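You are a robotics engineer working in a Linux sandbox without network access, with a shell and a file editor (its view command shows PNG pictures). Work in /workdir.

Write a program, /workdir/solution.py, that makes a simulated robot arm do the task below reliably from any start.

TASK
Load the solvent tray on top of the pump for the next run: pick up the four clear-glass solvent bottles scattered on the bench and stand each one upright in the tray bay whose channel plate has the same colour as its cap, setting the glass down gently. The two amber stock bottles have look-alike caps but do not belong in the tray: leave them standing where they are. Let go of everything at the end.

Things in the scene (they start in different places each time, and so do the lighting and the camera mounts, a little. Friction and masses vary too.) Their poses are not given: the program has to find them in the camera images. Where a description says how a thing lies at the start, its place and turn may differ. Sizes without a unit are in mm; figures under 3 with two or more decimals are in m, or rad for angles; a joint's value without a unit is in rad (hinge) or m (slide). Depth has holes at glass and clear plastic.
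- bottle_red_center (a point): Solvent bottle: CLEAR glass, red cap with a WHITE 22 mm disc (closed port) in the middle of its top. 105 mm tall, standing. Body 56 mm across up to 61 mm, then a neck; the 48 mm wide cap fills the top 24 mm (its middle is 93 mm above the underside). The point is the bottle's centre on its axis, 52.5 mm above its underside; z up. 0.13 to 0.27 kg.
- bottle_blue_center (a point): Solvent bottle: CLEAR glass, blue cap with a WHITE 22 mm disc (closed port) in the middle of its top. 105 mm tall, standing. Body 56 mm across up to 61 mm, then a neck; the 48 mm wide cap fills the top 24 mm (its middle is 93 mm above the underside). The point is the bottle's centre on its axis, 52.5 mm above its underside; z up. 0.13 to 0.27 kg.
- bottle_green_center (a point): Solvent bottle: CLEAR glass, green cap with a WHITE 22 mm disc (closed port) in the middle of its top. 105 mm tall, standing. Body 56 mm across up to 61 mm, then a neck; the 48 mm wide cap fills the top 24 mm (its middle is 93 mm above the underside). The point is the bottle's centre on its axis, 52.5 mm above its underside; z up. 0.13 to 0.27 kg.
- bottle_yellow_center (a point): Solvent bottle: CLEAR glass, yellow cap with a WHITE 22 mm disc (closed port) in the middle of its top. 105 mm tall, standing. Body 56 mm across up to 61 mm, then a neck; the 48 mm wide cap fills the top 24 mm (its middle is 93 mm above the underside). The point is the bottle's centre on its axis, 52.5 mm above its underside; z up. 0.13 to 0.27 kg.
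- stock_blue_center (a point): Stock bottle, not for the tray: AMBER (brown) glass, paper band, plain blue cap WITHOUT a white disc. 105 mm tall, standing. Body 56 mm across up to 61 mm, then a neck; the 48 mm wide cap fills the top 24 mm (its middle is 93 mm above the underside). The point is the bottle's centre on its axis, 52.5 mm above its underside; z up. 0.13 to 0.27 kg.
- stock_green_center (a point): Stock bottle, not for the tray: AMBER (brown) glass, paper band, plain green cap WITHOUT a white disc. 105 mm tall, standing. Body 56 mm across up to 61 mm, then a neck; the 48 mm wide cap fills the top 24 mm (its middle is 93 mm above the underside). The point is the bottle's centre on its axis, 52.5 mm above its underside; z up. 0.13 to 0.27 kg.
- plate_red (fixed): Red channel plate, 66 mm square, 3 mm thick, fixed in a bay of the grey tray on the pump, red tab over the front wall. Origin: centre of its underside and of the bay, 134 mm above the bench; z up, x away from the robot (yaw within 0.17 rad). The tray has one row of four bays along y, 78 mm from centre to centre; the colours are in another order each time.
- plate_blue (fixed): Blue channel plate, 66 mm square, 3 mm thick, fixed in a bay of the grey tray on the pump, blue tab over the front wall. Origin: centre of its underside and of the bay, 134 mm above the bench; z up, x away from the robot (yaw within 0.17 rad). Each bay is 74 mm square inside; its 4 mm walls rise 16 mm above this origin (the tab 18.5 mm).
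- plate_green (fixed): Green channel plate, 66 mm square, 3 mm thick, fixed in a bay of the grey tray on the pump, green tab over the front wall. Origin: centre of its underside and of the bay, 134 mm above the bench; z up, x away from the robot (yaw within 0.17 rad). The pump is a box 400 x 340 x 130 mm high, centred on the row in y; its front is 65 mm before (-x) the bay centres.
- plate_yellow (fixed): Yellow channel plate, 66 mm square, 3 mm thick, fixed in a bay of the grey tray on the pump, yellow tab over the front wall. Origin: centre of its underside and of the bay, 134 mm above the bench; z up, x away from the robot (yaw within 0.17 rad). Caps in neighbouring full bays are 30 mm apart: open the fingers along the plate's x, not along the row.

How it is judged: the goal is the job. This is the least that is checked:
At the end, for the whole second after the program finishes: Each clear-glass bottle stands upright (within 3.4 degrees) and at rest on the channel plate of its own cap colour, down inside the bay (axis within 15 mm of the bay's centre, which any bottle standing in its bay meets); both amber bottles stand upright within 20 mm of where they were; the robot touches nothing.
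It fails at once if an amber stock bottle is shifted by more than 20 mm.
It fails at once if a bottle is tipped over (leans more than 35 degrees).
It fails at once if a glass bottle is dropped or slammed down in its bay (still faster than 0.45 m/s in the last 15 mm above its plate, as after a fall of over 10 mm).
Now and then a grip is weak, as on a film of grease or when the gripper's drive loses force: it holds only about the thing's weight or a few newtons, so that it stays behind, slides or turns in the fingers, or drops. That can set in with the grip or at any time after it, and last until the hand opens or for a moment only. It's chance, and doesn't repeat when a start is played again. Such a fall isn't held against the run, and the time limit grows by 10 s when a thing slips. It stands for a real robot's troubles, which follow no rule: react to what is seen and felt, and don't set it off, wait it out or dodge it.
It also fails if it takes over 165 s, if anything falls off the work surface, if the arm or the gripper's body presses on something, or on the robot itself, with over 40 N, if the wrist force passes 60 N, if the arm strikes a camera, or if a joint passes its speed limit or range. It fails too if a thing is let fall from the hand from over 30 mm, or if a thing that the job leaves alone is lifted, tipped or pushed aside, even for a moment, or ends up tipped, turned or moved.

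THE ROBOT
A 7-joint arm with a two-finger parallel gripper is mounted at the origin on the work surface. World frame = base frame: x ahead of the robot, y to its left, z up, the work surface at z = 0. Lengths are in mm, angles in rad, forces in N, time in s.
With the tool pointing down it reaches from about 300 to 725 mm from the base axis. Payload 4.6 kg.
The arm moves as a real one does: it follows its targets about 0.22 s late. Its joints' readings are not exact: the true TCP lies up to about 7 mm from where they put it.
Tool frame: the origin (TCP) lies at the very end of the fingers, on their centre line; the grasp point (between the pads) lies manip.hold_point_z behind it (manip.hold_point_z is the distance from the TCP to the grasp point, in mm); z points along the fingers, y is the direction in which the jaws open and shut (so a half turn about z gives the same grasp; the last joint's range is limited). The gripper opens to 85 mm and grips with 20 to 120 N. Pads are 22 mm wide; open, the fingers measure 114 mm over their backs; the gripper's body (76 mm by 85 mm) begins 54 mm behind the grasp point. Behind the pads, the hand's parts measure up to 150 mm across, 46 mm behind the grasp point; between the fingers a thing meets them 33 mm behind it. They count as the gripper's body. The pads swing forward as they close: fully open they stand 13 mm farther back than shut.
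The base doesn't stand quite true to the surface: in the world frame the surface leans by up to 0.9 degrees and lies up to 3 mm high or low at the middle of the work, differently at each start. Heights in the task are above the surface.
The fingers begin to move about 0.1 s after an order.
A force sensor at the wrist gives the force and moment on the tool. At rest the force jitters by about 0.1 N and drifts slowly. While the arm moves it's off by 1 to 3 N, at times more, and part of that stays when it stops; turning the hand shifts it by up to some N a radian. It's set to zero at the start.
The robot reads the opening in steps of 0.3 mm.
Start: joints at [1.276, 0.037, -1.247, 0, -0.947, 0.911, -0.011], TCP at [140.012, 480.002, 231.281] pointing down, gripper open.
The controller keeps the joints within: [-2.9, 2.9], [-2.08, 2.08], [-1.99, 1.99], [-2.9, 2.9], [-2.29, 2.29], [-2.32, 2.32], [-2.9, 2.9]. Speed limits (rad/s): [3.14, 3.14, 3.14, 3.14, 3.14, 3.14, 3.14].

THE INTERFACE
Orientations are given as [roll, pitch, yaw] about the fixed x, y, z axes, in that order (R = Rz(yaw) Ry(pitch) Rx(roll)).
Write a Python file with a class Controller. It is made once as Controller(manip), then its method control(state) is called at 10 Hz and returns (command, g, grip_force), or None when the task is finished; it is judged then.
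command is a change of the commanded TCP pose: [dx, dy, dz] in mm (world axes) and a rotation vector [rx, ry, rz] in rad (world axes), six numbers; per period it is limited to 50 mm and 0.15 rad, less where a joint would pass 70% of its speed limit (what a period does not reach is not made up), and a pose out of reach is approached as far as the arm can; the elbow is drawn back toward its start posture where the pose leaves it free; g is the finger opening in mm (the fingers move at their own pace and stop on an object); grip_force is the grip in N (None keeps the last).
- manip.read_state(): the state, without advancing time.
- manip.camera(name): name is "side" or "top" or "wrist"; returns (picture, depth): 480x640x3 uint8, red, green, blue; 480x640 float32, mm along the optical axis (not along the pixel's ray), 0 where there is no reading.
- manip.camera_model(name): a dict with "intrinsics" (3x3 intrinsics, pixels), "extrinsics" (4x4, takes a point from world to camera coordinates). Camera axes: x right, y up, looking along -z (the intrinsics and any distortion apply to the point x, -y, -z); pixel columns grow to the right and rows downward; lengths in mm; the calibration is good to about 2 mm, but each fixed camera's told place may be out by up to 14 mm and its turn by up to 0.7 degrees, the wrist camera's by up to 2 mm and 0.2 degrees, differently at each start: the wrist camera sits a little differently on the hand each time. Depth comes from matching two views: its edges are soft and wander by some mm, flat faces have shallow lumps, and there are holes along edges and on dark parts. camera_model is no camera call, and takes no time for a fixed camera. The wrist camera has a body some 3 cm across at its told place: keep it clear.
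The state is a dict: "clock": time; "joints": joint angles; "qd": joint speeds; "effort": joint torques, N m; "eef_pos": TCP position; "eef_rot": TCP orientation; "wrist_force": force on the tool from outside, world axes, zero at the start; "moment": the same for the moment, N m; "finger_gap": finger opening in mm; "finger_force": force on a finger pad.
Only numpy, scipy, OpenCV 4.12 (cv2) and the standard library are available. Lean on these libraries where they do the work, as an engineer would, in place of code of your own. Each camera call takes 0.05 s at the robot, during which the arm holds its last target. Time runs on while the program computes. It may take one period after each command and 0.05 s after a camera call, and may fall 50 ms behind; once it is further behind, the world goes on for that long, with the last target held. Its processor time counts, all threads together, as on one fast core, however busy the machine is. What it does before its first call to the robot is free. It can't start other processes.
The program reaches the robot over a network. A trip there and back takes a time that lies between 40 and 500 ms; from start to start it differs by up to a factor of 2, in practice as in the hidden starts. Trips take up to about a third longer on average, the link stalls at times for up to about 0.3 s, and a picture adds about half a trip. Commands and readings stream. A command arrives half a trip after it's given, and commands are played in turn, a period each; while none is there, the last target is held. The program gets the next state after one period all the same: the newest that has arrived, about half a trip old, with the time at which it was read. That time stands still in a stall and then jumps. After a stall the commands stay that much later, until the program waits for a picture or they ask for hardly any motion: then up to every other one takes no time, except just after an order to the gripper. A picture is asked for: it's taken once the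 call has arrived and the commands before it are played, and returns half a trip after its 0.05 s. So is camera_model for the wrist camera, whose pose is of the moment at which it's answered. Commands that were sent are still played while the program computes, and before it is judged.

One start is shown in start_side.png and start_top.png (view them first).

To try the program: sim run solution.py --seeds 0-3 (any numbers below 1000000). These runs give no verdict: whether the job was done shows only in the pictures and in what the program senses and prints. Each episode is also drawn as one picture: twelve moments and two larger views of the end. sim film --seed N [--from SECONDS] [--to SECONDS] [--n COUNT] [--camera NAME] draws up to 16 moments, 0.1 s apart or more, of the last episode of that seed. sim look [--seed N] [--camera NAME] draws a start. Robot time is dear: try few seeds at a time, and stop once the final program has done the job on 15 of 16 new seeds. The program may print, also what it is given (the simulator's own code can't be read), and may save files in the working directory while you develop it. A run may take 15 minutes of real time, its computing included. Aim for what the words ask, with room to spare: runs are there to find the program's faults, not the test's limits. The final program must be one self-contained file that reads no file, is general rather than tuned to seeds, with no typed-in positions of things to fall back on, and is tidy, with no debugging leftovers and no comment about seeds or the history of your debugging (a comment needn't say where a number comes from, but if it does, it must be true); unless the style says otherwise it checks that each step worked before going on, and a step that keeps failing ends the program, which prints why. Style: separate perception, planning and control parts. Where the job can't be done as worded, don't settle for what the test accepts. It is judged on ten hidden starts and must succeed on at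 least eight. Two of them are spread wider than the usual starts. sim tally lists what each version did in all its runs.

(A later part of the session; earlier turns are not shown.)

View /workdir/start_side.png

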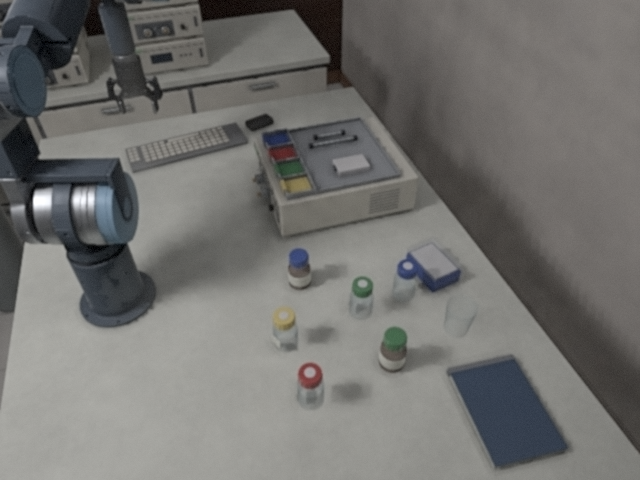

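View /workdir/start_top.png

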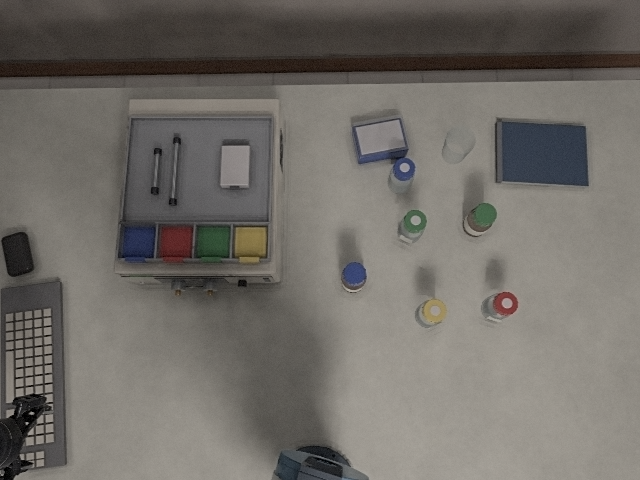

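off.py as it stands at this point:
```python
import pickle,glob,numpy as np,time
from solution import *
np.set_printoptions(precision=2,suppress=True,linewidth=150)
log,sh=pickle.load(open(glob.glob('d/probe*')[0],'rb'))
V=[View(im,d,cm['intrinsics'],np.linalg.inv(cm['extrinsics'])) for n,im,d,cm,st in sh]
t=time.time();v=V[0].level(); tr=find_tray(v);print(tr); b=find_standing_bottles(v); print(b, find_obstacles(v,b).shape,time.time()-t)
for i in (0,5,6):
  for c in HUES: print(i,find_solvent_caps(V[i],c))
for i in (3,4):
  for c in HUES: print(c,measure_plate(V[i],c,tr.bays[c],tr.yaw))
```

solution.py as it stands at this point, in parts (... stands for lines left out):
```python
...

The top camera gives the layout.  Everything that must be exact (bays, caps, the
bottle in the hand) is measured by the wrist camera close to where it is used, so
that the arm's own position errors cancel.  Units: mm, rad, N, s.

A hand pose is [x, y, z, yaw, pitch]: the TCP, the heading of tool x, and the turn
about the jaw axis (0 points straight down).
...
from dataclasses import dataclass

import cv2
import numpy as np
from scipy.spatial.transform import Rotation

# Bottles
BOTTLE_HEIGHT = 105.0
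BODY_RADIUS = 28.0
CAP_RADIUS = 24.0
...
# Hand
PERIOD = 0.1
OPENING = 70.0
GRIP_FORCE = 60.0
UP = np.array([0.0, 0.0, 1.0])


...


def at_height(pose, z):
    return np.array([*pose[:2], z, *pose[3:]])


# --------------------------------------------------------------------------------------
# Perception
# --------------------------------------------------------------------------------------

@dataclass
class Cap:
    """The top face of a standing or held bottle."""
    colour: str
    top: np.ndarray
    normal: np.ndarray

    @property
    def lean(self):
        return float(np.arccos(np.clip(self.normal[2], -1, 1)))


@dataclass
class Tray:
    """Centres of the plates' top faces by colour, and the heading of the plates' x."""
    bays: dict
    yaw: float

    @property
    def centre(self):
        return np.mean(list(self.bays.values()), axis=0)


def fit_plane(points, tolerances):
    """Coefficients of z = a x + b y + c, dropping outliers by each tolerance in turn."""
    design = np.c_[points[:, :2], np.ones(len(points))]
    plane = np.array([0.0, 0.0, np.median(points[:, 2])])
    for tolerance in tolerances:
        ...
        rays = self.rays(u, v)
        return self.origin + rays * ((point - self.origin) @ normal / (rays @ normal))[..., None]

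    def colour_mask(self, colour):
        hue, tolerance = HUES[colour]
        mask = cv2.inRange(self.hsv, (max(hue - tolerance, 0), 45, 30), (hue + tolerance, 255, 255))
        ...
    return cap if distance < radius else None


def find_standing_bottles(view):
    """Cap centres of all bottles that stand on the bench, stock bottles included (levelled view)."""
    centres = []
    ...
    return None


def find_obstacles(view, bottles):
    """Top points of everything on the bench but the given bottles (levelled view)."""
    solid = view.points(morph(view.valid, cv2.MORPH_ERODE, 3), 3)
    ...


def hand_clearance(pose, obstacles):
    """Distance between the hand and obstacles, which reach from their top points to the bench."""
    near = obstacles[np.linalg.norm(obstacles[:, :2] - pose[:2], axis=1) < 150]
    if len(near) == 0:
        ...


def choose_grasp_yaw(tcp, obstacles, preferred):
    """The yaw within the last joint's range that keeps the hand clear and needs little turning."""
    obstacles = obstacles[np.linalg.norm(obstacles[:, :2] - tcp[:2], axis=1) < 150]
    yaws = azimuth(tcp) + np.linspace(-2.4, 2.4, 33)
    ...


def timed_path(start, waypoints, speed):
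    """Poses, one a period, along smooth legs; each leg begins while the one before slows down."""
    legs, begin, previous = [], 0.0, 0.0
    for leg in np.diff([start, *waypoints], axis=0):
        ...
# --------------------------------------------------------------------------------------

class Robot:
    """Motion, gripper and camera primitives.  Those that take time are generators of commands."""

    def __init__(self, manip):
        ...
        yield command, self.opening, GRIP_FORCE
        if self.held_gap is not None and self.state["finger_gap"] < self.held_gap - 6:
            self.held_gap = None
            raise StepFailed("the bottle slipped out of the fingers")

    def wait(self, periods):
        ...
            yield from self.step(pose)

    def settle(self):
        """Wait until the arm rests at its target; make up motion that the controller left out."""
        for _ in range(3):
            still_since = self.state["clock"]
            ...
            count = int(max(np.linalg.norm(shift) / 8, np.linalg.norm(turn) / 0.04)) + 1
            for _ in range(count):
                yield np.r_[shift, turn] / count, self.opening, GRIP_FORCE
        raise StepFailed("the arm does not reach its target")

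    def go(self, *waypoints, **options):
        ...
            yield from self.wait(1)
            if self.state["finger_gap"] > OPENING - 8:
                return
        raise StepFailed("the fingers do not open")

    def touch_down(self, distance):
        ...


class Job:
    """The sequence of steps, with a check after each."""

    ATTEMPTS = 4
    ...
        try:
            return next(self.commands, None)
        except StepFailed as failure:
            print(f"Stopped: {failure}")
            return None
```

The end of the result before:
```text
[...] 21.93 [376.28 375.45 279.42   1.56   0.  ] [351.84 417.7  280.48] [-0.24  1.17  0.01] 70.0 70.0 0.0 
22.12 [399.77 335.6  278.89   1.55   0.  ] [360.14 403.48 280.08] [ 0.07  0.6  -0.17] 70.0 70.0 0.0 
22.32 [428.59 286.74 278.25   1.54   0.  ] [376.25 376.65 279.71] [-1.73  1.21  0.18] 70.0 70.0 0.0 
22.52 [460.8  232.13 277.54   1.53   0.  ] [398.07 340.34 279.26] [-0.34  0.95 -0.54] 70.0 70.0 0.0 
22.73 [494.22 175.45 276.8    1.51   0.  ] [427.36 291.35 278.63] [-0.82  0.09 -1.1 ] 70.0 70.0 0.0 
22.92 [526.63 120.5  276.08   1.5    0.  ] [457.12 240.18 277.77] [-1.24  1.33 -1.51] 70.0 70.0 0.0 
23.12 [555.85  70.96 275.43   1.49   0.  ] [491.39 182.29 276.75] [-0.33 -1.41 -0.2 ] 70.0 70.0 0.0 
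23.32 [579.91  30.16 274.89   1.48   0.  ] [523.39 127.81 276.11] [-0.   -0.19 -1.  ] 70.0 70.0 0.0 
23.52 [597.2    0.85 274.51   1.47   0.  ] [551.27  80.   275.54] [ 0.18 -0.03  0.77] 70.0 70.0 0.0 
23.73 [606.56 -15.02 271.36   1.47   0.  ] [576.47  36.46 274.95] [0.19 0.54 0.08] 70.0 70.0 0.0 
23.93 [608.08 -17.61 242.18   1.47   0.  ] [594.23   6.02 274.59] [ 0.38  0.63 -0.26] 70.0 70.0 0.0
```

```bash
cd /workdir; cat > edit.py <<'EOF'
s=open('solution.py').read()
head=s[:s.index('def find_obstacles')]
head=head.replace('''import numpy as np
from scipy.spatial''','''import numpy as np
from scipy.ndimage import distance_transform_edt
from scipy.sparse.csgraph import dijkstra
from scipy.spatial import cKDTree
from scipy.spatial''')
head=head.replace('''that the arm's own position errors cancel.  Units: mm, rad, N, s.
''','''that the arm's own position errors cancel.  Bottles are held by the cap, carried
low over free bench where there is room, and set down by touch.  A bottle that
slides is put down and gripped again; one that falls is looked for and stood up.

Units: mm, rad, N, s.''').replace("N, s.\nA hand","N, s.  A hand")
head=head.replace('''Units: mm, rad, N, s.  A hand pose is [x, y, z, yaw, pitch]: the TCP, the heading of tool x, and the turn
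about the jaw axis (0 points straight down).''','''Units: mm, rad, N, s.  A hand pose is [x, y, z, yaw, pitch]: the TCP, the heading of
tool x, and the turn about the jaw axis (0 points straight down).''')
head=head.replace('''GRIP_FORCE = 60.0
''','''GRIP_FORCE = 25.0           # light, so that a bottle pressed on something slides
RIGHTING_FORCE = 80.0       # holds a lying bottle level by its cap
REACH = (310.0, 700.0)      # from the base axis, pointing down

# Carrying
LOW_LIFT = 35.0             # bottle above the bench
TAB_MARGIN = 18.0           # bottle above the tray's tabs
GATE_DISTANCE = 165.0       # the bottle is raised this far in front of its bay

''')
head=head.replace('''    return np.array([*pose[:2], z, *pose[3:]])
''','''    return np.array([*pose[:2], z, *pose[3:]])


def moved(pose, offset):
    return hand_pose(pose[:3] + offset, *pose[3:])


def flat_distance(a, b):
    return np.linalg.norm(a[..., :2] - b[..., :2], axis=-1)
''')
head=head.replace('''        return float(np.arccos(np.clip(self.normal[2], -1, 1)))
''','''        return float(np.arccos(np.clip(self.normal[2], -1, 1)))

    @property
    def middle(self):
        return self.top - CAP_MIDDLE * self.normal

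    @property
    def foot(self):
        return self.top - BOTTLE_HEIGHT * self.normal


@dataclass
class LyingBottle:
    """The middle of the cap, and the heading from the bottle's foot to its cap."""
    middle: np.ndarray
    direction: float
''').replace("    colour: str\n","")
a=head.index('    def colour_mask'); b=head.index('def find_standing_bottles')
head=head[:a]+'''    def pixels(self, points):
        """Rows and columns at which world points appear, clipped to the picture."""
        x, y, z = np.moveaxis((points - self.origin) @ self.rotation, -1, 0)
        k, (rows, columns) = self.intrinsics, self.depth.shape
        return (np.clip(np.round(k[1, 2] + k[1, 1] * y / z), 0, rows - 1).astype(int),
                np.clip(np.round(k[0, 2] - k[0, 0] * x / z), 0, columns - 1).astype(int))

    def colour_mask(self, colour, saturation=45):
        hue, tolerance = HUES[colour]
        mask = cv2.inRange(self.hsv, (max(hue - tolerance, 0), saturation, 15), (hue + tolerance, 255, 255))
        if hue < tolerance:
            mask |= cv2.inRange(self.hsv, (180 + hue - tolerance, saturation, 15), (180, 255, 255))
        return morph(mask, cv2.MORPH_OPEN, 3)

    def bench_plane(self):
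        points = self.points(self.valid, 6)
        points = points[np.abs(points[:, 2]) < 50]
        if len(points) < 200:
            raise StepFailed("the bench is not in view")
        return fit_plane(points, (25, 12, 7, 5))

    def bench_below(self, point):
        return np.array([*point[:2], self.bench_plane() @ [*point[:2], 1.0]])

    def level(self):
        """Correct the camera's pose so that the bench lies at z = 0."""
        a, b, c = self.bench_plane()
        turn = Rotation.align_vectors([UP], [[-a, -b, 1.0]])[0].as_matrix()
        self.rotation = turn @ self.rotation
        self.origin = turn @ (self.origin - c * UP)
        return self


def caps_in_mask(view, mask):
    """Caps, found as round holes of the white disc's size in a colour mask."""
    contours, hierarchy = cv2.findContours(mask.astype(np.uint8), cv2.RETR_CCOMP, cv2.CHAIN_APPROX_NONE)
    for contour, links in zip(contours, hierarchy[0] if contours else []):
        moments = cv2.moments(contour)
        if links[3] < 0 or moments["m00"] < 20:
            continue
        middle = np.array([moments["m10"], moments["m01"]]) / moments["m00"]
        disc = cv2.fillPoly(np.zeros(mask.shape, np.uint8), [contour], 1) > 0
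        face = cv2.fillPoly(np.zeros(mask.shape, np.uint8), [np.int32(middle + (contour - middle) * 1.8)], 1) > 0
        ring = face & mask & ~disc
        points = view.points(ring)
        if len(points) < 20 or ring.sum() < 0.6 * (face & ~disc).sum():
            continue
        _, disc_saturation, disc_value = np.median(view.hsv[disc], axis=0)
        _, ring_saturation, ring_value = np.median(view.hsv[ring], axis=0)
        if disc_value < 0.75 * ring_value or disc_saturation > 0.65 * ring_saturation:
            continue
        a, b, c = fit_plane(points, (10, 4, 2))
        normal = np.array([-a, -b, 1.0]) / np.linalg.norm([a, b, 1.0])
        top = view.onto(*middle, c * UP, normal)
        radii = np.linalg.norm(view.onto(*contour[:, 0].T, c * UP, normal) - top, axis=1)
        if abs(2 * radii.mean() - DISC_DIAMETER) < 8 and radii.std() < 3:
            yield Cap(top, normal)


def find_cap(view, colour, near=None, radius=45.0):
    """The solvent cap (one with a white disc) of this colour, or None."""
    for saturation in (45, 32, 62):
        for cap in caps_in_mask(view, view.colour_mask(colour, saturation)):
            if cap.top[2] > BOTTLE_HEIGHT - 30 and (near is None or np.linalg.norm(cap.top - near) < radius):
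                return cap
    return None


def find_lying_bottle(view, colour, bench_z=0.0):
    """A cap on its side at the end of a glass body (a hole in the depth), or None."""
    angles = np.linspace(-np.pi, np.pi, 120, endpoint=False)
    body = np.array([[-back, side, 0.0] for back in range(35, 86, 10) for side in range(-24, 25, 6)])
    bodies = np.array([Rotation.from_euler("z", angle).apply(body) for angle in angles])
    best, best_score = None, 0.7
    for blob in blobs(view.colour_mask(colour), 60):
        points = view.points(blob)
        points = points[points[:, 2] > bench_z + BODY_RADIUS + 5]
        if len(points) < 40 or abs(np.percentile(points[:, 2], 90) - bench_z - BODY_RADIUS - CAP_RADIUS) > 10:
            continue
        centre, radius = cv2.minEnclosingCircle(np.float32(points[:, :2]))
        if not 16 < radius < 36:
            continue
        v, u = view.pixels(bodies + [*centre, bench_z + BODY_RADIUS])
        heights = view.origin[2] + view.rays(u, v)[..., 2] * view.depth[v, u] - bench_z
        scores = (~view.valid[v, u] | (np.abs(heights - 35) < 27)).mean(axis=1)
        if scores.max() > best_score:
            peak = (np.cos(angles - angles[scores.argmax()]) > 0.8) & (scores > 0.8 * scores.max())
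            direction = float(np.angle(np.sum(np.exp(1j * angles[peak]))))
            axes = np.array([heading(direction), heading(direction + np.pi / 2)])
            middle = np.percentile(points @ axes.T, [2, 98], axis=0).mean(axis=0) @ axes
            best, best_score = LyingBottle(middle + (bench_z + BODY_RADIUS) * UP, direction), scores.max()
    return best


'''+head[b:]
open('solution.py','w').write(head+open('tail.txt').read())
EOF
cat > tail.txt <<'E'
def find_obstacles(view, bottles):
    """Top points of the pump and the clutter, leaving out the given bottles (levelled view)."""
    solid = view.points(morph(view.valid, cv2.MORPH_ERODE, 3), 4)
    solid = solid[(solid[:, 2] > 20) & (solid[:, 2] < PLATE_TOP + 40)]
    # Holes in the depth are clear things of unknown height: take them to be as tall as a bottle.
    v, u = (index * 4 for index in np.nonzero(morph(~view.valid, cv2.MORPH_OPEN, 9)[::4, ::4]))
    sight_lines = np.array([view.onto(u, v, z * UP) for z in np.linspace(0, BOTTLE_HEIGHT, 6)])
    for bottle in bottles:
        solid = solid[flat_distance(solid, bottle) > BODY_RADIUS + 12]
        sight_lines = sight_lines[:, flat_distance(sight_lines, bottle).min(axis=0) > BODY_RADIUS + 8]
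    return np.vstack([solid, *sight_lines[-3:]])


class Layout:
    """What stands where, in the top camera's levelled frame.

    `shift` takes that frame to the arm's; it is renewed from wrist camera sightings.
    """

    def __init__(self, view):
        self.tray = find_tray(view)
        caps = {colour: find_cap(view, colour) for colour in HUES}
        missing = [colour for colour, cap in caps.items() if cap is None]
        if missing:
            raise StepFailed(f"solvent bottles not found: {missing}")
        self.tops = {colour: np.array([*cap.top[:2], BOTTLE_HEIGHT]) for colour, cap in caps.items()}
        solvent = np.array(list(self.tops.values()))
        self.stock = [top for top in find_standing_bottles(view) if flat_distance(solvent, top).min() > BODY_RADIUS]
        self.clutter = find_obstacles(view, [*solvent, *self.stock])
        self.shift = np.zeros(3)

    def where(self, colour):
        return self.tops[colour] + self.shift

    def note(self, colour, top):
        self.tops[colour] = top - self.shift

    def register(self, colour, top):
        """Take in a wrist camera sighting; a large difference means that the bottle has moved."""
        if np.linalg.norm(top - self.where(colour)) < 20:
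            self.shift = top - self.tops[colour]
        self.note(colour, top)

    def obstacles(self, leave_out):
        """Top points, in the arm's frame, of everything but one bottle."""
        rim = BODY_RADIUS * np.array([heading(a) for a in np.linspace(0, 2 * np.pi, 24, endpoint=False)])
        tops = self.stock + [top for colour, top in self.tops.items() if colour != leave_out]
        return np.vstack([self.clutter] + [top + rim for top in tops]) + self.shift


# --------------------------------------------------------------------------------------
# Planning
# --------------------------------------------------------------------------------------

# Points that cover the bench within comfortable reach.
BENCH_GRID = np.array([radius * heading(angle) for radius in np.arange(REACH[0] + 30, REACH[1] - 30, 45)
                       for angle in np.arange(-1.4, 1.2, 0.1)])


def hand_clearance(pose, obstacles, opening=OPENING):
    """Distance between the hand and obstacles, which reach from their top points to the bench."""
    boxes = np.array([                                      # corners in the tool frame
        [[-14, -opening / 2 - 15, -40], [14, opening / 2 + 15, 0]],     # fingers
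        [[-20, -opening / 2 - 27, -60], [20, opening / 2 + 27, -25]],   # finger links
        [[-20, -75, -110], [20, 75, -45]],                              # knuckles
        [[-43, -43, -300], [43, 43, -70]],                              # body
        [[45, -20, -170], [88, 25, -120]]])                             # camera
    near = obstacles[flat_distance(obstacles, pose) < 130 + 250 * abs(np.sin(pose[4]))]
    if len(near) == 0:
        return np.inf
    columns = np.vstack([near] + [near[near[:, 2] > z] * [1, 1, 0] + z * UP for z in pose[2] + np.arange(10, 180, 35)])
    local = hand_rotation(pose).inv().apply(columns - pose[:3])[:, None]
    outside = np.maximum(np.maximum(boxes[:, 0] - local, local - boxes[:, 1]), 0)
    return float(np.linalg.norm(outside, axis=-1).min())


def clearest(poses, obstacles, costs):
    """The pose with the best balance of clearance (up to 30 mm counts) and cost."""
    scores = [min(hand_clearance(pose, obstacles), 30) - cost for pose, cost in zip(poses, costs)]
    best = poses[int(np.argmax(scores))]
    if hand_clearance(best, obstacles) < 2:
        raise StepFailed("there is no room for the hand")
    return best


def plan_grasp_yaw(tcp, obstacles, preferred):
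    """The yaw within the last joint's range that keeps the hand clear and needs little turning."""
    yaws = azimuth(tcp) + np.linspace(-2.4, 2.4, 33)
    return clearest([hand_pose(tcp, yaw) for yaw in yaws], obstacles, 3 * np.abs(yaws - preferred))[3]


def pose_holding(point, yaw, pitch, hold_point):
    """The hand pose that has its grasp point at the given point."""
    pose = hand_pose(point, yaw, pitch)
    return moved(pose, hand_rotation(pose).apply([0, 0, hold_point]))


def within_reach(pose):
    """Whether the wrist of a slanted hand is where the arm can put it."""
    wrist = pose[:3] - hand_rotation(pose).apply([0, 0, 250])
    return REACH[0] - 40 < np.hypot(*wrist[:2]) < REACH[1] and np.hypot(*pose[:2]) > REACH[0] - 100


def plan_righting(bottle, obstacles, hold_point):
    """Poses to grip a lying bottle's cap aslant and, a quarter turn later, to stand the bottle on free bench."""
    grasps, costs = [], []
    for side, yaw in ((1, bottle.direction), (-1, bottle.direction + np.pi)):
        twist = np.angle(np.exp(1j * (yaw - azimuth(bottle.middle))))
        for slant in (0.75, 0.55, 0.35):
            pose = pose_holding(bottle.middle, azimuth(bottle.middle) + twist, side * slant, hold_point)
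            if abs(twist) < 2.1 and within_reach(pose):
                grasps.append(pose)
                costs.append(2 * abs(twist) - 15 * slant)
    if not grasps:
        raise StepFailed("the fallen bottle lies out of reach")
    grasp = clearest(grasps, obstacles, costs)
    pitch = grasp[4] - np.sign(grasp[4]) * np.pi / 2
    spots = BENCH_GRID[cKDTree(obstacles[:, :2]).query(BENCH_GRID[:, :2])[0] > 95]
    spots = spots[np.argsort(flat_distance(spots, bottle.middle))[:8]]
    cap_z = bottle.middle[2] - BODY_RADIUS + BOTTLE_HEIGHT - CAP_MIDDLE
    stands = [pose_holding(spot + cap_z * UP, azimuth(spot) + twist, pitch, hold_point)
              for spot in spots for twist in (-1.3, 1.3)]
    stands = [pose for pose in stands if within_reach(pose)]
    if not stands:
        raise StepFailed("there is no free place to stand the fallen bottle")
    return grasp, clearest(stands, obstacles, [0.05 * flat_distance(p, grasp) + 2 * abs(p[3] - grasp[3]) for p in stands])


def room_map(obstacles):
    """A function that gives the room left round a low-carried bottle and hand at any points."""
    cell, half = 5.0, 200

    def cells(points):
        return tuple(np.moveaxis(np.clip(np.round(points[..., :2] / cell).astype(int) + half, 0, 2 * half), -1, 0))

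    def distances(points):
        free = np.ones((2 * half + 1, 2 * half + 1), bool)
        free[cells(points)] = False
        return distance_transform_edt(free) * cell

    tall = obstacles[obstacles[:, 2] > BOTTLE_HEIGHT + 20]
    room = np.minimum(distances(obstacles) - 54, distances(tall) - 88)
    return lambda points: room[cells(points)]


def can_pass_low(start, end, obstacles):
    poses = np.linspace(start, end, int(flat_distance(start, end) / 10) + 2)
    gaps = cKDTree(obstacles[:, :2]).query(poses[:, :2])[0]
    return gaps.min() > BODY_RADIUS + 20 and all(
        hand_clearance(pose, obstacles, 2 * CAP_RADIUS) > 10 for pose in poses[gaps < 105])


def plan_carry(start, goal, obstacles):
    """Legs (end pose, whether it can be run low) from start to goal, over free bench as far as possible."""
    room = room_map(obstacles)
    nodes = np.vstack([start[:2], goal[:2], BENCH_GRID[room(BENCH_GRID) > 10, :2]])
    samples = np.linspace(np.float32(nodes[:, None]), np.float32(nodes[None, :]), 28)
    lengths = flat_distance(samples[0], samples[-1])
    rooms = room(samples)
    cramped = rooms.min(axis=0) < np.minimum(room(nodes) - 4, 0)[:, None]
    costs = 120 + lengths * (1 + np.clip(1 - rooms / 25, 0, 4).mean(axis=0)) + cramped * (600 + 2 * lengths)
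    costs += 5000 * (np.hypot(samples[..., 0], samples[..., 1]).min(axis=0) < REACH[0])
    previous = dijkstra(costs, indices=0, return_predecessors=True)[1]
    route = [1]
    while route[0] != 0:
        route.insert(0, previous[route[0]])
    progress = np.cumsum([0, *lengths[route[:-1], route[1:]]]) + 1e-6 * np.arange(len(route))
    poses = start + np.outer(progress / progress[-1], goal - start)
    poses[:, :2] = nodes[route]
    return [(end, can_pass_low(begin, end, obstacles)) for begin, end in zip(poses, poses[1:])]


def timed_path(start, waypoints, speed):
    """Poses, one a period, along smooth legs; each leg begins while the one before slows down."""
    legs, begin, previous = [], 0.0, 0.0
    for leg in np.diff([start, *waypoints], axis=0):
        length = np.linalg.norm(leg[:3])
        turn = abs(leg[3]) + 1.5 * abs(leg[4])
        duration = max(np.pi / 2 * length / speed, np.pi / 2 * turn / 1.2, np.pi * np.sqrt(length / 1800), PERIOD)
        begin += previous - 0.25 * min(previous, duration)
        legs.append((leg, begin, duration))
        previous = duration
    times = np.arange(1, np.ceil((begin + previous) / PERIOD) + 1) * PERIOD
    return start + sum(np.outer((1 - np.cos(np.pi * np.clip((times - begin) / duration, 0, 1))) / 2, leg)
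                       for leg, begin, duration in legs)


# --------------------------------------------------------------------------------------
# Control
# --------------------------------------------------------------------------------------

class Robot:
    """Motion, gripper and camera primitives.  Those that take time are generators of commands."""

    def __init__(self, manip):
        self.manip = manip
        wrist = manip.camera_model("wrist")
        self.state = manip.read_state()
        self.wrist_intrinsics = wrist["intrinsics"]
        self.wrist_mount = np.linalg.inv(wrist["extrinsics"] @ self.tool_frame())
        self.target = hand_pose(self.state["eef_pos"], self.state["eef_rot"][2])
        self.opening = OPENING
        self.force = GRIP_FORCE
        self.held_gap = None
        self.weak_periods = 0

    @property
    def holding(self):
        return self.held_gap is not None

    def tool_frame(self):
        frame = np.eye(4)
        frame[:3, :3] = Rotation.from_euler("xyz", self.state["eef_rot"]).as_matrix()
        frame[:3, 3] = self.state["eef_pos"]
        return frame

    def look_from_top(self):
        picture, depth = self.manip.camera("top")
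        model = self.manip.camera_model("top")
        return View(picture, depth, model["intrinsics"], np.linalg.inv(model["extrinsics"])).level()

    def look(self):
        """A wrist camera view; the arm must be at rest."""
        picture, depth = self.manip.camera("wrist")
        self.state = self.manip.read_state()
        return View(picture, depth, self.wrist_intrinsics, self.tool_frame() @ self.wrist_mount)

    def step(self, pose):
        """Command one period, then check that a held bottle is still there."""
        turn = (hand_rotation(pose) * hand_rotation(self.target).inv()).as_rotvec()
        command = np.r_[pose[:3] - self.target[:3], turn]
        self.target = np.array(pose)
        yield command, self.opening, self.force
        self.weak_periods = self.weak_periods + 1 if self.state["finger_force"] < 0.7 * self.force else 0
        if self.holding and self.state["finger_gap"] < self.held_gap - 8:
            self.held_gap = None
            raise StepFailed("the bottle slipped out of the fingers")

    def check_grip(self):
        if self.weak_periods >= 2:
            raise StepFailed("the grip is weak")

    def wait(self, periods):
        for _ in range(periods):
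            yield from self.step(self.target)

    def move(self, *waypoints, speed=330.0, watch_grip=False):
        for pose in timed_path(self.target, waypoints, speed):
            if watch_grip:
                self.check_grip()
            yield from self.step(pose)

    def settle(self):
        """Wait until the arm rests at its target; make up motion that the controller left out."""
        for _ in range(3):
            still_since = self.state["clock"]
            for _ in range(50):
                yield from self.wait(1)
                shift = self.target[:3] - self.state["eef_pos"]
                turn = (hand_rotation(self.target) * Rotation.from_euler("xyz", self.state["eef_rot"]).inv()).as_rotvec()
                if np.abs(self.state["qd"]).max() > 0.015:
                    still_since = self.state["clock"]
                elif np.linalg.norm(shift) < 1.0 and np.linalg.norm(turn) < 0.006:
                    return
                elif self.state["clock"] - still_since > 1.6:
                    break
            if np.linalg.norm(self.state["wrist_force"]) > 15:
                break
            count = int(max(np.linalg.norm(shift) / 8, np.linalg.norm(turn) / 0.04)) + 1
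            for _ in range(count):
                yield np.r_[shift, turn] / count, self.opening, self.force
        raise StepFailed("the arm does not reach its target")

    def go(self, *waypoints, **options):
        yield from self.move(*waypoints, **options)
        yield from self.settle()

    def grip(self, force):
        """Close the fingers on a cap."""
        self.opening, self.force = 0.0, force
        gaps = []
        for _ in range(35):
            yield from self.wait(1)
            gaps.append(self.state["finger_gap"])
            if len(gaps) > 2 and abs(gaps[-1] - gaps[-3]) < 0.4 and self.state["finger_force"] > 0.5:
                break
        if abs(gaps[-1] - 2 * CAP_RADIUS) > 5:
            raise StepFailed(f"the fingers closed to {gaps[-1]:.0f} mm, which is not a cap")
        self.held_gap = gaps[-1]

    def release(self):
        self.held_gap = None
        self.opening = OPENING
        for _ in range(40):
            yield from self.wait(1)
            if self.state["finger_gap"] > OPENING - 8:
                return
        raise StepFailed("the fingers do not open")

    def descend_until(self, path, push):
        """Follow a path down until something pushes up on the hand, and stop there.  Says if it did."""
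        forces = []
        for _ in range(3):
            yield from self.wait(1)
            forces.append(self.state["wrist_force"][2])
        for pose in path:
            yield from self.step(pose)
            if self.state["wrist_force"][2] - np.mean(forces) > push:
                yield from self.step(at_height(self.target, self.state["eef_pos"][2]))
                return True
        return False

    def lower_onto(self, seat, margin):
        """Lower the load to where it should rest, creeping from a margin above.  Says if it touched there."""
        hover = at_height(seat, min(seat[2] + margin, self.target[2]))
        path = [*timed_path(self.target, [hover], 50.0), *[hover] * 5]
        if (yield from self.descend_until(path, 6.0)):
            return False
        yield from self.settle()
        creep = [at_height(seat, z) for z in np.arange(hover[2], seat[2] - margin - 4.0, -0.25)]
        return (yield from self.descend_until(creep, 1.8))


class Job:
    """The sequence of steps, with a check after each."""

    ATTEMPTS = 4

    def __init__(self, manip):
        self.robot = Robot(manip)
        self.hold_point = manip.hold_point_z
        self.park = self.robot.target.copy()
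        self.layout = None
        self.tray = None            # as the wrist camera measures it
        self.lost = set()           # bottles that must be looked for again

    def run(self):
        yield from self.persist("finding the bottles and the tray", self.survey)
        # The far bay comes first, so that no bottle is carried past a loaded one.
        for colour in sorted(HUES, key=lambda c: -self.tray.bays[c][1]):
            yield from self.persist(f"loading the {colour} bottle", lambda: self.load(colour),
                                    lambda: self.recover(colour))
            print(f"The {colour} bottle stands in its bay.")

    def persist(self, name, step, recover=None):
        for _ in range(self.ATTEMPTS):
            try:
                return (yield from step())
            except StepFailed as failure:
                print(f"{self.robot.state['clock']:.1f} s, {name}: {failure}")
            if recover:
                yield from recover()
        raise StepFailed(f"{name} failed {self.ATTEMPTS} times")

    @property
    def clear_z(self):
        """TCP height at which the empty hand passes over loaded bottles."""
        return self.tray.centre[2] + BOTTLE_HEIGHT + 30

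    def carrying_z(self, foot_z):
        return foot_z + BOTTLE_HEIGHT - CAP_MIDDLE - self.hold_point

    def bay_poses(self, colour):
        """Hand poses with a bottle: low in front of the bay (the gate), and above the bay."""
        bay = self.tray.bays[colour]
        over = hand_pose([*bay[:2], self.carrying_z(bay[2] + TAB_HEIGHT + TAB_MARGIN)], self.tray.yaw + np.pi / 2)
        gate = moved(over, -GATE_DISTANCE * heading(self.tray.yaw))
        return at_height(gate, self.carrying_z(bay[2] - PLATE_TOP + LOW_LIFT)), over

    def is_seated(self, colour, cap):
        offset = cap.top - BOTTLE_HEIGHT * UP - self.tray.bays[colour]
        return np.hypot(*offset[:2]) < 12 and abs(offset[2]) < 4 and cap.lean < 0.055

    def survey(self):
        """Find everything from the top, then measure the bays with the wrist camera, two at a time."""
        robot = self.robot
        self.layout = self.layout or Layout(robot.look_from_top())
        rough = self.layout.tray
        yaw = rough.yaw + np.pi / 2
        order = sorted(rough.bays, key=lambda colour: -rough.bays[colour][1])
        centres = {}
        yield from robot.move(at_height(robot.target, PLATE_TOP + 150))
        for pair in (order[:2], order[2:]):
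            middle = np.mean([rough.bays[colour] for colour in pair], axis=0)
            yield from robot.go(hand_pose(middle - 30 * heading(yaw) + 170 * UP, yaw))
            view = robot.look()
            for colour in pair:
                centre = measure_plate(view, colour, rough.bays[colour], rough.yaw)
                if centre is not None:
                    centres[colour] = centre
        self.tray = fit_row(centres)
        self.layout.shift = self.tray.centre - rough.centre

    def load(self, colour):
        if colour in self.lost:
            yield from self.search(colour)
        cap = yield from self.approach(colour)
        if self.is_seated(colour, cap):
            return
        yield from self.pick(colour, cap)
        yield from self.carry(colour)
        yield from self.set_down(colour, self.tray.bays[colour])
        yield from self.robot.go(at_height(self.robot.target, self.clear_z))
        if not self.is_seated(colour, self.sight(colour)):
            raise StepFailed("the bottle does not stand properly in its bay")

    def sight(self, colour):
        """Measure a bottle's cap where it is thought to be."""
        for _ in range(2):
            cap = find_cap(self.robot.look(), colour, self.layout.where(colour))
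            if cap:
                return cap
        self.lost.add(colour)
        raise StepFailed("the bottle is not where it was thought to be")

    def approach(self, colour):
        """Bring the hand above a bottle, turned for the grasp, and measure the cap."""
        robot, guess = self.robot, self.layout.where(colour)
        tcp = guess - (CAP_MIDDLE + self.hold_point) * UP
        yaw = plan_grasp_yaw(tcp, self.layout.obstacles(colour), self.tray.yaw + np.pi / 2)
        above = hand_pose(guess + 55 * UP, yaw)
        yield from robot.go(at_height(robot.target, self.clear_z), at_height(above, self.clear_z), above)
        cap = self.sight(colour)
        self.layout.register(colour, cap.top)
        return cap

    def held_cap(self, colour, view):
        """The cap in the hand, and how far it has slid towards the finger tips."""
        frame = self.robot.tool_frame()
        tcp, forward = frame[:3, 3], frame[:3, 2]
        expected = tcp - self.hold_point * forward
        cap = find_cap(view, colour, expected) or find_cap(self.robot.look(), colour, expected)
        if cap is None:
            raise StepFailed("the cap is not seen in the hand")
        return cap, (cap.middle - expected) @ forward

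    def pick(self, colour, cap):
        """Grip the cap, and see on a short lift that the bottle comes along."""
        robot = self.robot
        grasp = pose_holding(cap.middle, robot.target[3], 0.0, self.hold_point)
        yield from robot.go(at_height(grasp, cap.top[2] + 25), grasp, speed=150.0)
        yield from robot.grip(GRIP_FORCE)
        yield from robot.go(moved(grasp, 10 * UP))
        robot.check_grip()
        if self.held_cap(colour, robot.look())[1] > 5:
            raise StepFailed("the bottle stayed behind")

    def carry(self, colour):
        """Take the bottle to the gate, check the hold there, and bring it above its bay."""
        robot = self.robot
        gate, over = self.bay_poses(colour)
        if robot.target[2] > over[2] - PLATE_TOP / 2:       # taken up from the tray
            legs = [(gate, False)]
        else:
            start = moved(robot.target, (LOW_LIFT - 10) * UP)
            legs = plan_carry(start, gate, self.layout.obstacles(colour))
            yield from robot.move(start, watch_grip=True)
        for end, low in legs:
            if low:
                yield from robot.move(at_height(robot.target, end[2]), end, speed=250.0, watch_grip=True)
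            else:
                yield from robot.move(at_height(robot.target, over[2]), watch_grip=True)
                yield from robot.move(at_height(end, over[2]), speed=250.0)
        yield from robot.settle()
        cap, slide = self.held_cap(colour, robot.look())
        if slide > 10 or cap.lean > 0.07:
            raise StepFailed("the bottle has shifted in the fingers")
        over = moved(over, max(slide, 0.0) * UP)
        yield from robot.move(at_height(gate, over[2]), watch_grip=True)
        yield from robot.go(over, speed=250.0)

    def set_down(self, colour, spot=None):
        """Stand the held bottle on a spot (by default the bench below it) and let go."""
        robot = self.robot
        for _ in range(4):
            view = robot.look()
            cap = self.held_cap(colour, view)[0]
            place = view.bench_below(cap.foot) if spot is None else spot
            offset = place - cap.foot
            tilt = np.arctan2(cap.normal @ heading(robot.target[3]), cap.normal[2])
            if abs(tilt) > 0.06:
                pitch = np.clip(robot.target[4] - tilt, -0.5, 0.5)
                yield from robot.go(hand_pose(robot.target[:3] + 4 * UP, robot.target[3], pitch))
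                continue
            if offset[2] > -1.5:
                place = cap.foot
            else:
                seat = moved(robot.target, offset)
                yield from robot.move(at_height(seat, robot.target[2]))
                if not (yield from robot.lower_onto(seat, 1.5)):
                    yield from robot.settle()
                    continue
            yield from robot.release()
            self.layout.note(colour, place + BOTTLE_HEIGHT * UP)
            return
        raise StepFailed("the bottle cannot be set down")

    def recover(self, colour):
        """Get back to an empty, open hand with the bottle either standing or marked as lost."""
        robot = self.robot
        if robot.holding:
            try:
                yield from self.put_aside(colour)
                return
            except StepFailed:
                if robot.holding:
                    raise
        if robot.opening < OPENING:
            self.lost.add(colour)
        yield from robot.release()

    def put_aside(self, colour):
        """Stand the held bottle on what is below it: its bay, or free bench."""
        robot, bay = self.robot, self.tray.bays[colour]
        if flat_distance(robot.target, bay) < PLATE_SIZE / 2:
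            yield from robot.settle()
            yield from self.set_down(colour, bay)
        else:
            low_z = self.carrying_z(self.layout.shift[2] + LOW_LIFT + 10)
            yield from robot.go(at_height(robot.target, min(robot.target[2], low_z)))
            yield from self.set_down(colour)

    def search(self, colour):
        """Move the arm out of the top camera's way and find a lost bottle; stand it up if it lies."""
        robot = self.robot
        route = (robot.target, self.bay_poses(colour)[0], self.park)
        if flat_distance(robot.target, self.park) > 1:
            yield from robot.go(*(at_height(pose, self.clear_z) for pose in route))
        view = robot.look_from_top()
        cap = find_cap(view, colour)
        lying = None if cap else find_lying_bottle(view, colour)
        if not cap and not lying:
            yield from robot.wait(10)
            raise StepFailed("the bottle is not seen")
        yield from robot.move(at_height(route[1], self.clear_z))
        if cap:
            self.layout.tops[colour] = cap.top
        else:
            yield from self.stand_up(colour, lying.middle + self.layout.shift)
        self.lost.discard(colour)

    def sight_lying(self, colour):
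        view = self.robot.look()
        bottle = find_lying_bottle(view, colour, view.bench_below(self.robot.target)[2])
        if bottle is None:
            raise StepFailed("the fallen bottle is not seen from the wrist")
        return bottle

    def stand_up(self, colour, guess):
        """Grip a lying bottle by its cap, turn it upright and stand it on the bench."""
        robot = self.robot
        lookout = np.clip(np.hypot(*guess[:2]) - 30, *REACH) * heading(azimuth(guess)) + self.clear_z * UP
        yield from robot.go(hand_pose(lookout, azimuth(guess)))
        bottle = self.sight_lying(colour)
        for _ in range(8):
            yield from robot.wait(3)
            before, bottle = bottle, self.sight_lying(colour)
            if flat_distance(before.middle, bottle.middle) < 2:
                break
        else:
            raise StepFailed("the fallen bottle is still rolling")
        grasp, stand = plan_righting(bottle, self.layout.obstacles(colour), self.hold_point)
        yield from robot.go(at_height(grasp, self.clear_z), moved(grasp, 60 * UP))
        yield from robot.go(grasp, speed=100.0)
        yield from robot.grip(RIGHTING_FORCE)
        yield from robot.go(moved(grasp, 10 * UP))
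        if robot.weak_periods >= 2:
            yield from robot.lower_onto(grasp, 2.0)
            robot.held_gap = None
            raise StepFailed("the grip is weak")
        yield from robot.go(at_height(grasp, self.clear_z), at_height(stand, self.clear_z), moved(stand, 35 * UP))
        yield from robot.lower_onto(stand, 4.0)
        yield from robot.release()
        yield from robot.move(moved(robot.target, 70 * UP), speed=150.0)
        cap_middle = stand[:3] - hand_rotation(stand).apply([0, 0, self.hold_point])
        self.layout.note(colour, cap_middle + CAP_MIDDLE * UP)


class Controller:
    def __init__(self, manip):
        self.job = Job(manip)
        self.commands = self.job.run()

    def control(self, state):
        self.job.robot.state = state
        try:
            return next(self.commands, None)
        except StepFailed as failure:
            print(f"Stopped: {failure}")
            return None
E
cp solution.py v1.py; python3 edit.py
cat > rec.txt <<'E'

import pickle as _pk, time as _t, traceback as _tb
np.set_printoptions(precision=2,suppress=True,linewidth=170)
_C=Controller; _SH=[]
def _wrap(name):
    f=getattr(Robot,name)
    def g(self):
        v=f(self); _SH.append((name,self.state['clock'],v.__dict__.copy(),self.manip.last)); return v
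    setattr(Robot,name,g)
_wrap('look'); _wrap('look_from_top')
_is=Job.is_seated
def _is2(self,c,cap):
    o=cap.top-105*UP-self.tray.bays[c]
    if np.hypot(*o[:2])<40: print('  seat',c,o,'lean %.3f'%cap.lean,'t %.0f'%self.robot.state['clock'])
    return _is(self,c,cap)
Job.is_seated=_is2
_pc=plan_carry
def plan_carry(s,g,o):
    r=_pc(s,g,o); print('  route',s[:2].round(),'hand %.0f'%hand_clearance(moved(s,-35*UP),o),[(e[:2].round().tolist(),bool(l)) for e,l in r]); return r
_pr=plan_righting
def plan_righting(b,o,h):
    r=_pr(b,o,h); print('  righting',b,r); return r
class _M:
    def __init__(s,m): s.m=m
    def __getattr__(s,k): return getattr(s.m,k)
    def camera(s,n):
        r=s.m.camera(n); s.last=r[0]; return r
class Controller(_C):
    def __init__(s,m): super().__init__(_M(m)); s.log=[]
    def control(s,st):
        try: r=super().control(st)
        except Exception: print(_tb.format_exc()); r=None
        s.log.append((st,s.job.robot.target.copy(),s.job.robot.opening))
        if r is None:
            n=f'/workdir/d/s{int(_t.time()*1000)%10**8}.pkl'; print('saved',n); _pk.dump((s.log,_SH),open(n,'wb'))
        return r
E
cat > off.py <<'E'
import pickle,glob,numpy as np,time
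from solution import *
np.set_printoptions(precision=1,suppress=True,linewidth=150)
def mk(d):
    v=View.__new__(View); v.__dict__=d; return v
ims=[]
for f in sorted(glob.glob('d/r*.pkl')):
    log,sh=pickle.load(open(f,'rb'))
    v=mk(sh[0][2]); t=time.time(); L=Layout(v); t1=time.time()-t
    found=''.join(str(sum(find_cap(mk(s[2]),c) is not None for c in HUES)) for s in sh[3:] if s[0]=='wrist')
    print(f,len(L.stock),len(L.clutter),'%.2f'%t1,found,[c for c in HUES if find_lying_bottle(v,c)])
    im=sh[0][3][...,::-1].copy()
    r,c=v.pixels(L.clutter); im[r,c]=(0,0,255)
    for col in sorted(HUES,key=lambda c:-L.tray.bays[c][1]):
        o=L.obstacles(col); tcp=L.where(col)-31*UP; t=time.time()
        yaw=plan_grasp_yaw(tcp,o,L.tray.yaw+np.pi/2); t1=time.time()-t
        s=hand_pose(tcp+35*UP,yaw); g=hand_pose(L.tray.bays[col]*[1,1,0]-165*heading(L.tray.yaw)+109*UP,L.tray.yaw+np.pi/2)
        legs=plan_carry(s,g,o); print('   ',col,'%.0f'%hand_clearance(hand_pose(tcp,yaw),o),[bool(l) for e,l in legs],'%.2f %.2f'%(t1,time.time()-t))
        p=s
        for e,l in legs:
            a,b=[tuple(int(x) for x in v.pixels(q[:3])[::-1]) for q in (p,e)]; cv2.line(im,a,b,(0,255,0) if l else (255,0,255),1); p=e
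        L.tops[col]=L.tray.bays[col]+105*UP
    ims.append(im)
cv2.imwrite('m.png',np.vstack([np.hstack(ims[i*3:i*3+3]) for i in range(4)]))
log,sh=pickle.load(open('d/r17173156.pkl','rb'))
for c in HUES: print(c,find_lying_bottle(mk(sh[-1][2]),c))
E
python3 off.py
```

View /workdir/m.png

```text
d/r16654089.pkl 2 3907 0.12 1111112221221122 []
    green 30 [True, True, False] 0.01 0.09
    blue 31 [False, False] 0.01 0.04
    yellow 35 [False, False] 0.01 0.06
    red 30 [False, True, False] 0.01 0.05
d/r16659691.pkl 2 2645 0.05 1111112211221122 []
    blue 33 [False, True, True] 0.01 0.05
    green 70 [True, True] 0.01 0.05
    red 27 [True, True] 0.01 0.05
    yellow inf [True, True] 0.00 0.06
d/r16726898.pkl 2 3246 0.07 11 []
    yellow 32 [True, True, True, True] 0.01 0.04
    blue 33 [False, True, True] 0.01 0.04
    red 30 [False, True] 0.01 0.03
    green 44 [True, True] 0.01 0.04
d/r16759842.pkl 2 2575 0.06 21 []
    green 31 [True, True] 0.01 0.07
    blue 32 [False, True] 0.01 0.04
    red 34 [True, True] 0.01 0.06
    yellow inf [True] 0.00 0.04
d/r16788478.pkl 2 2699 0.05 3111112211221122 []
    yellow 30 [False, True] 0.01 0.07
    red inf [True, True] 0.00 0.03
    blue 22 [True, True] 0.01 0.04
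    green 16 [False, True] 0.01 0.04
d/r16788784.pkl 2 2242 0.06 1111112211221122 []
    blue 32 [True, True] 0.01 0.04
    red inf [True, True] 0.00 0.04
    green inf [True] 0.00 0.03
    yellow 32 [True, True] 0.01 0.04
d/r16797148.pkl 2 2647 0.05 1111112211221122 []
    yellow 36 [True, True] 0.01 0.04
    blue 27 [True, True, True] 0.01 0.05
    red 80 [True, True] 0.01 0.04
    green 57 [False, True] 0.01 0.04
d/r16848370.pkl 2 3079 0.06 2111222211221122 []
    red 78 [True, True] 0.01 0.04
    blue 24 [True, True] 0.01 0.04
    green 34 [False, True] 0.01 0.04
    yellow 40 [True, True] 0.01 0.04
d/r16870746.pkl 2 2812 0.06 1111112211221122 []
    yellow 40 [False, True] 0.01 0.05
    red 45 [True, True] 0.01 0.05
    blue inf [True, True] 0.00 0.03
    green 74 [True, True] 0.01 0.04
d/r16875418.pkl 2 2745 0.06 1111112211221122 []
    blue 49 [True, True] 0.01 0.06
    yellow 56 [True, True] 0.01 0.04
    red 37 [True, True] 0.01 0.05
    green inf [True, True] 0.00 0.04
d/r16934428.pkl 2 2242 0.05 110 []
    blue 32 [True, True] 0.01 0.04
    red inf [True, True] 0.00 0.04
    green inf [True] 0.00 0.03
    yellow 32 [True, True] 0.01 0.04
d/r17173156.pkl 2 2812 0.05 11111111 []
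    yellow 40 [False, True] 0.01 0.04
    red 45 [True, True] 0.01 0.04
    blue inf [True, True] 0.00 0.03
    green 74 [True, True] 0.01 0.04
red LyingBottle(middle=array([270.5, 139.2,  28. ]), direction=-1.9373154697137058)
yellow LyingBottle(middle=array([298.2, 263.3,  28. ]), direction=-1.806415775814131)
green None
blue None
```

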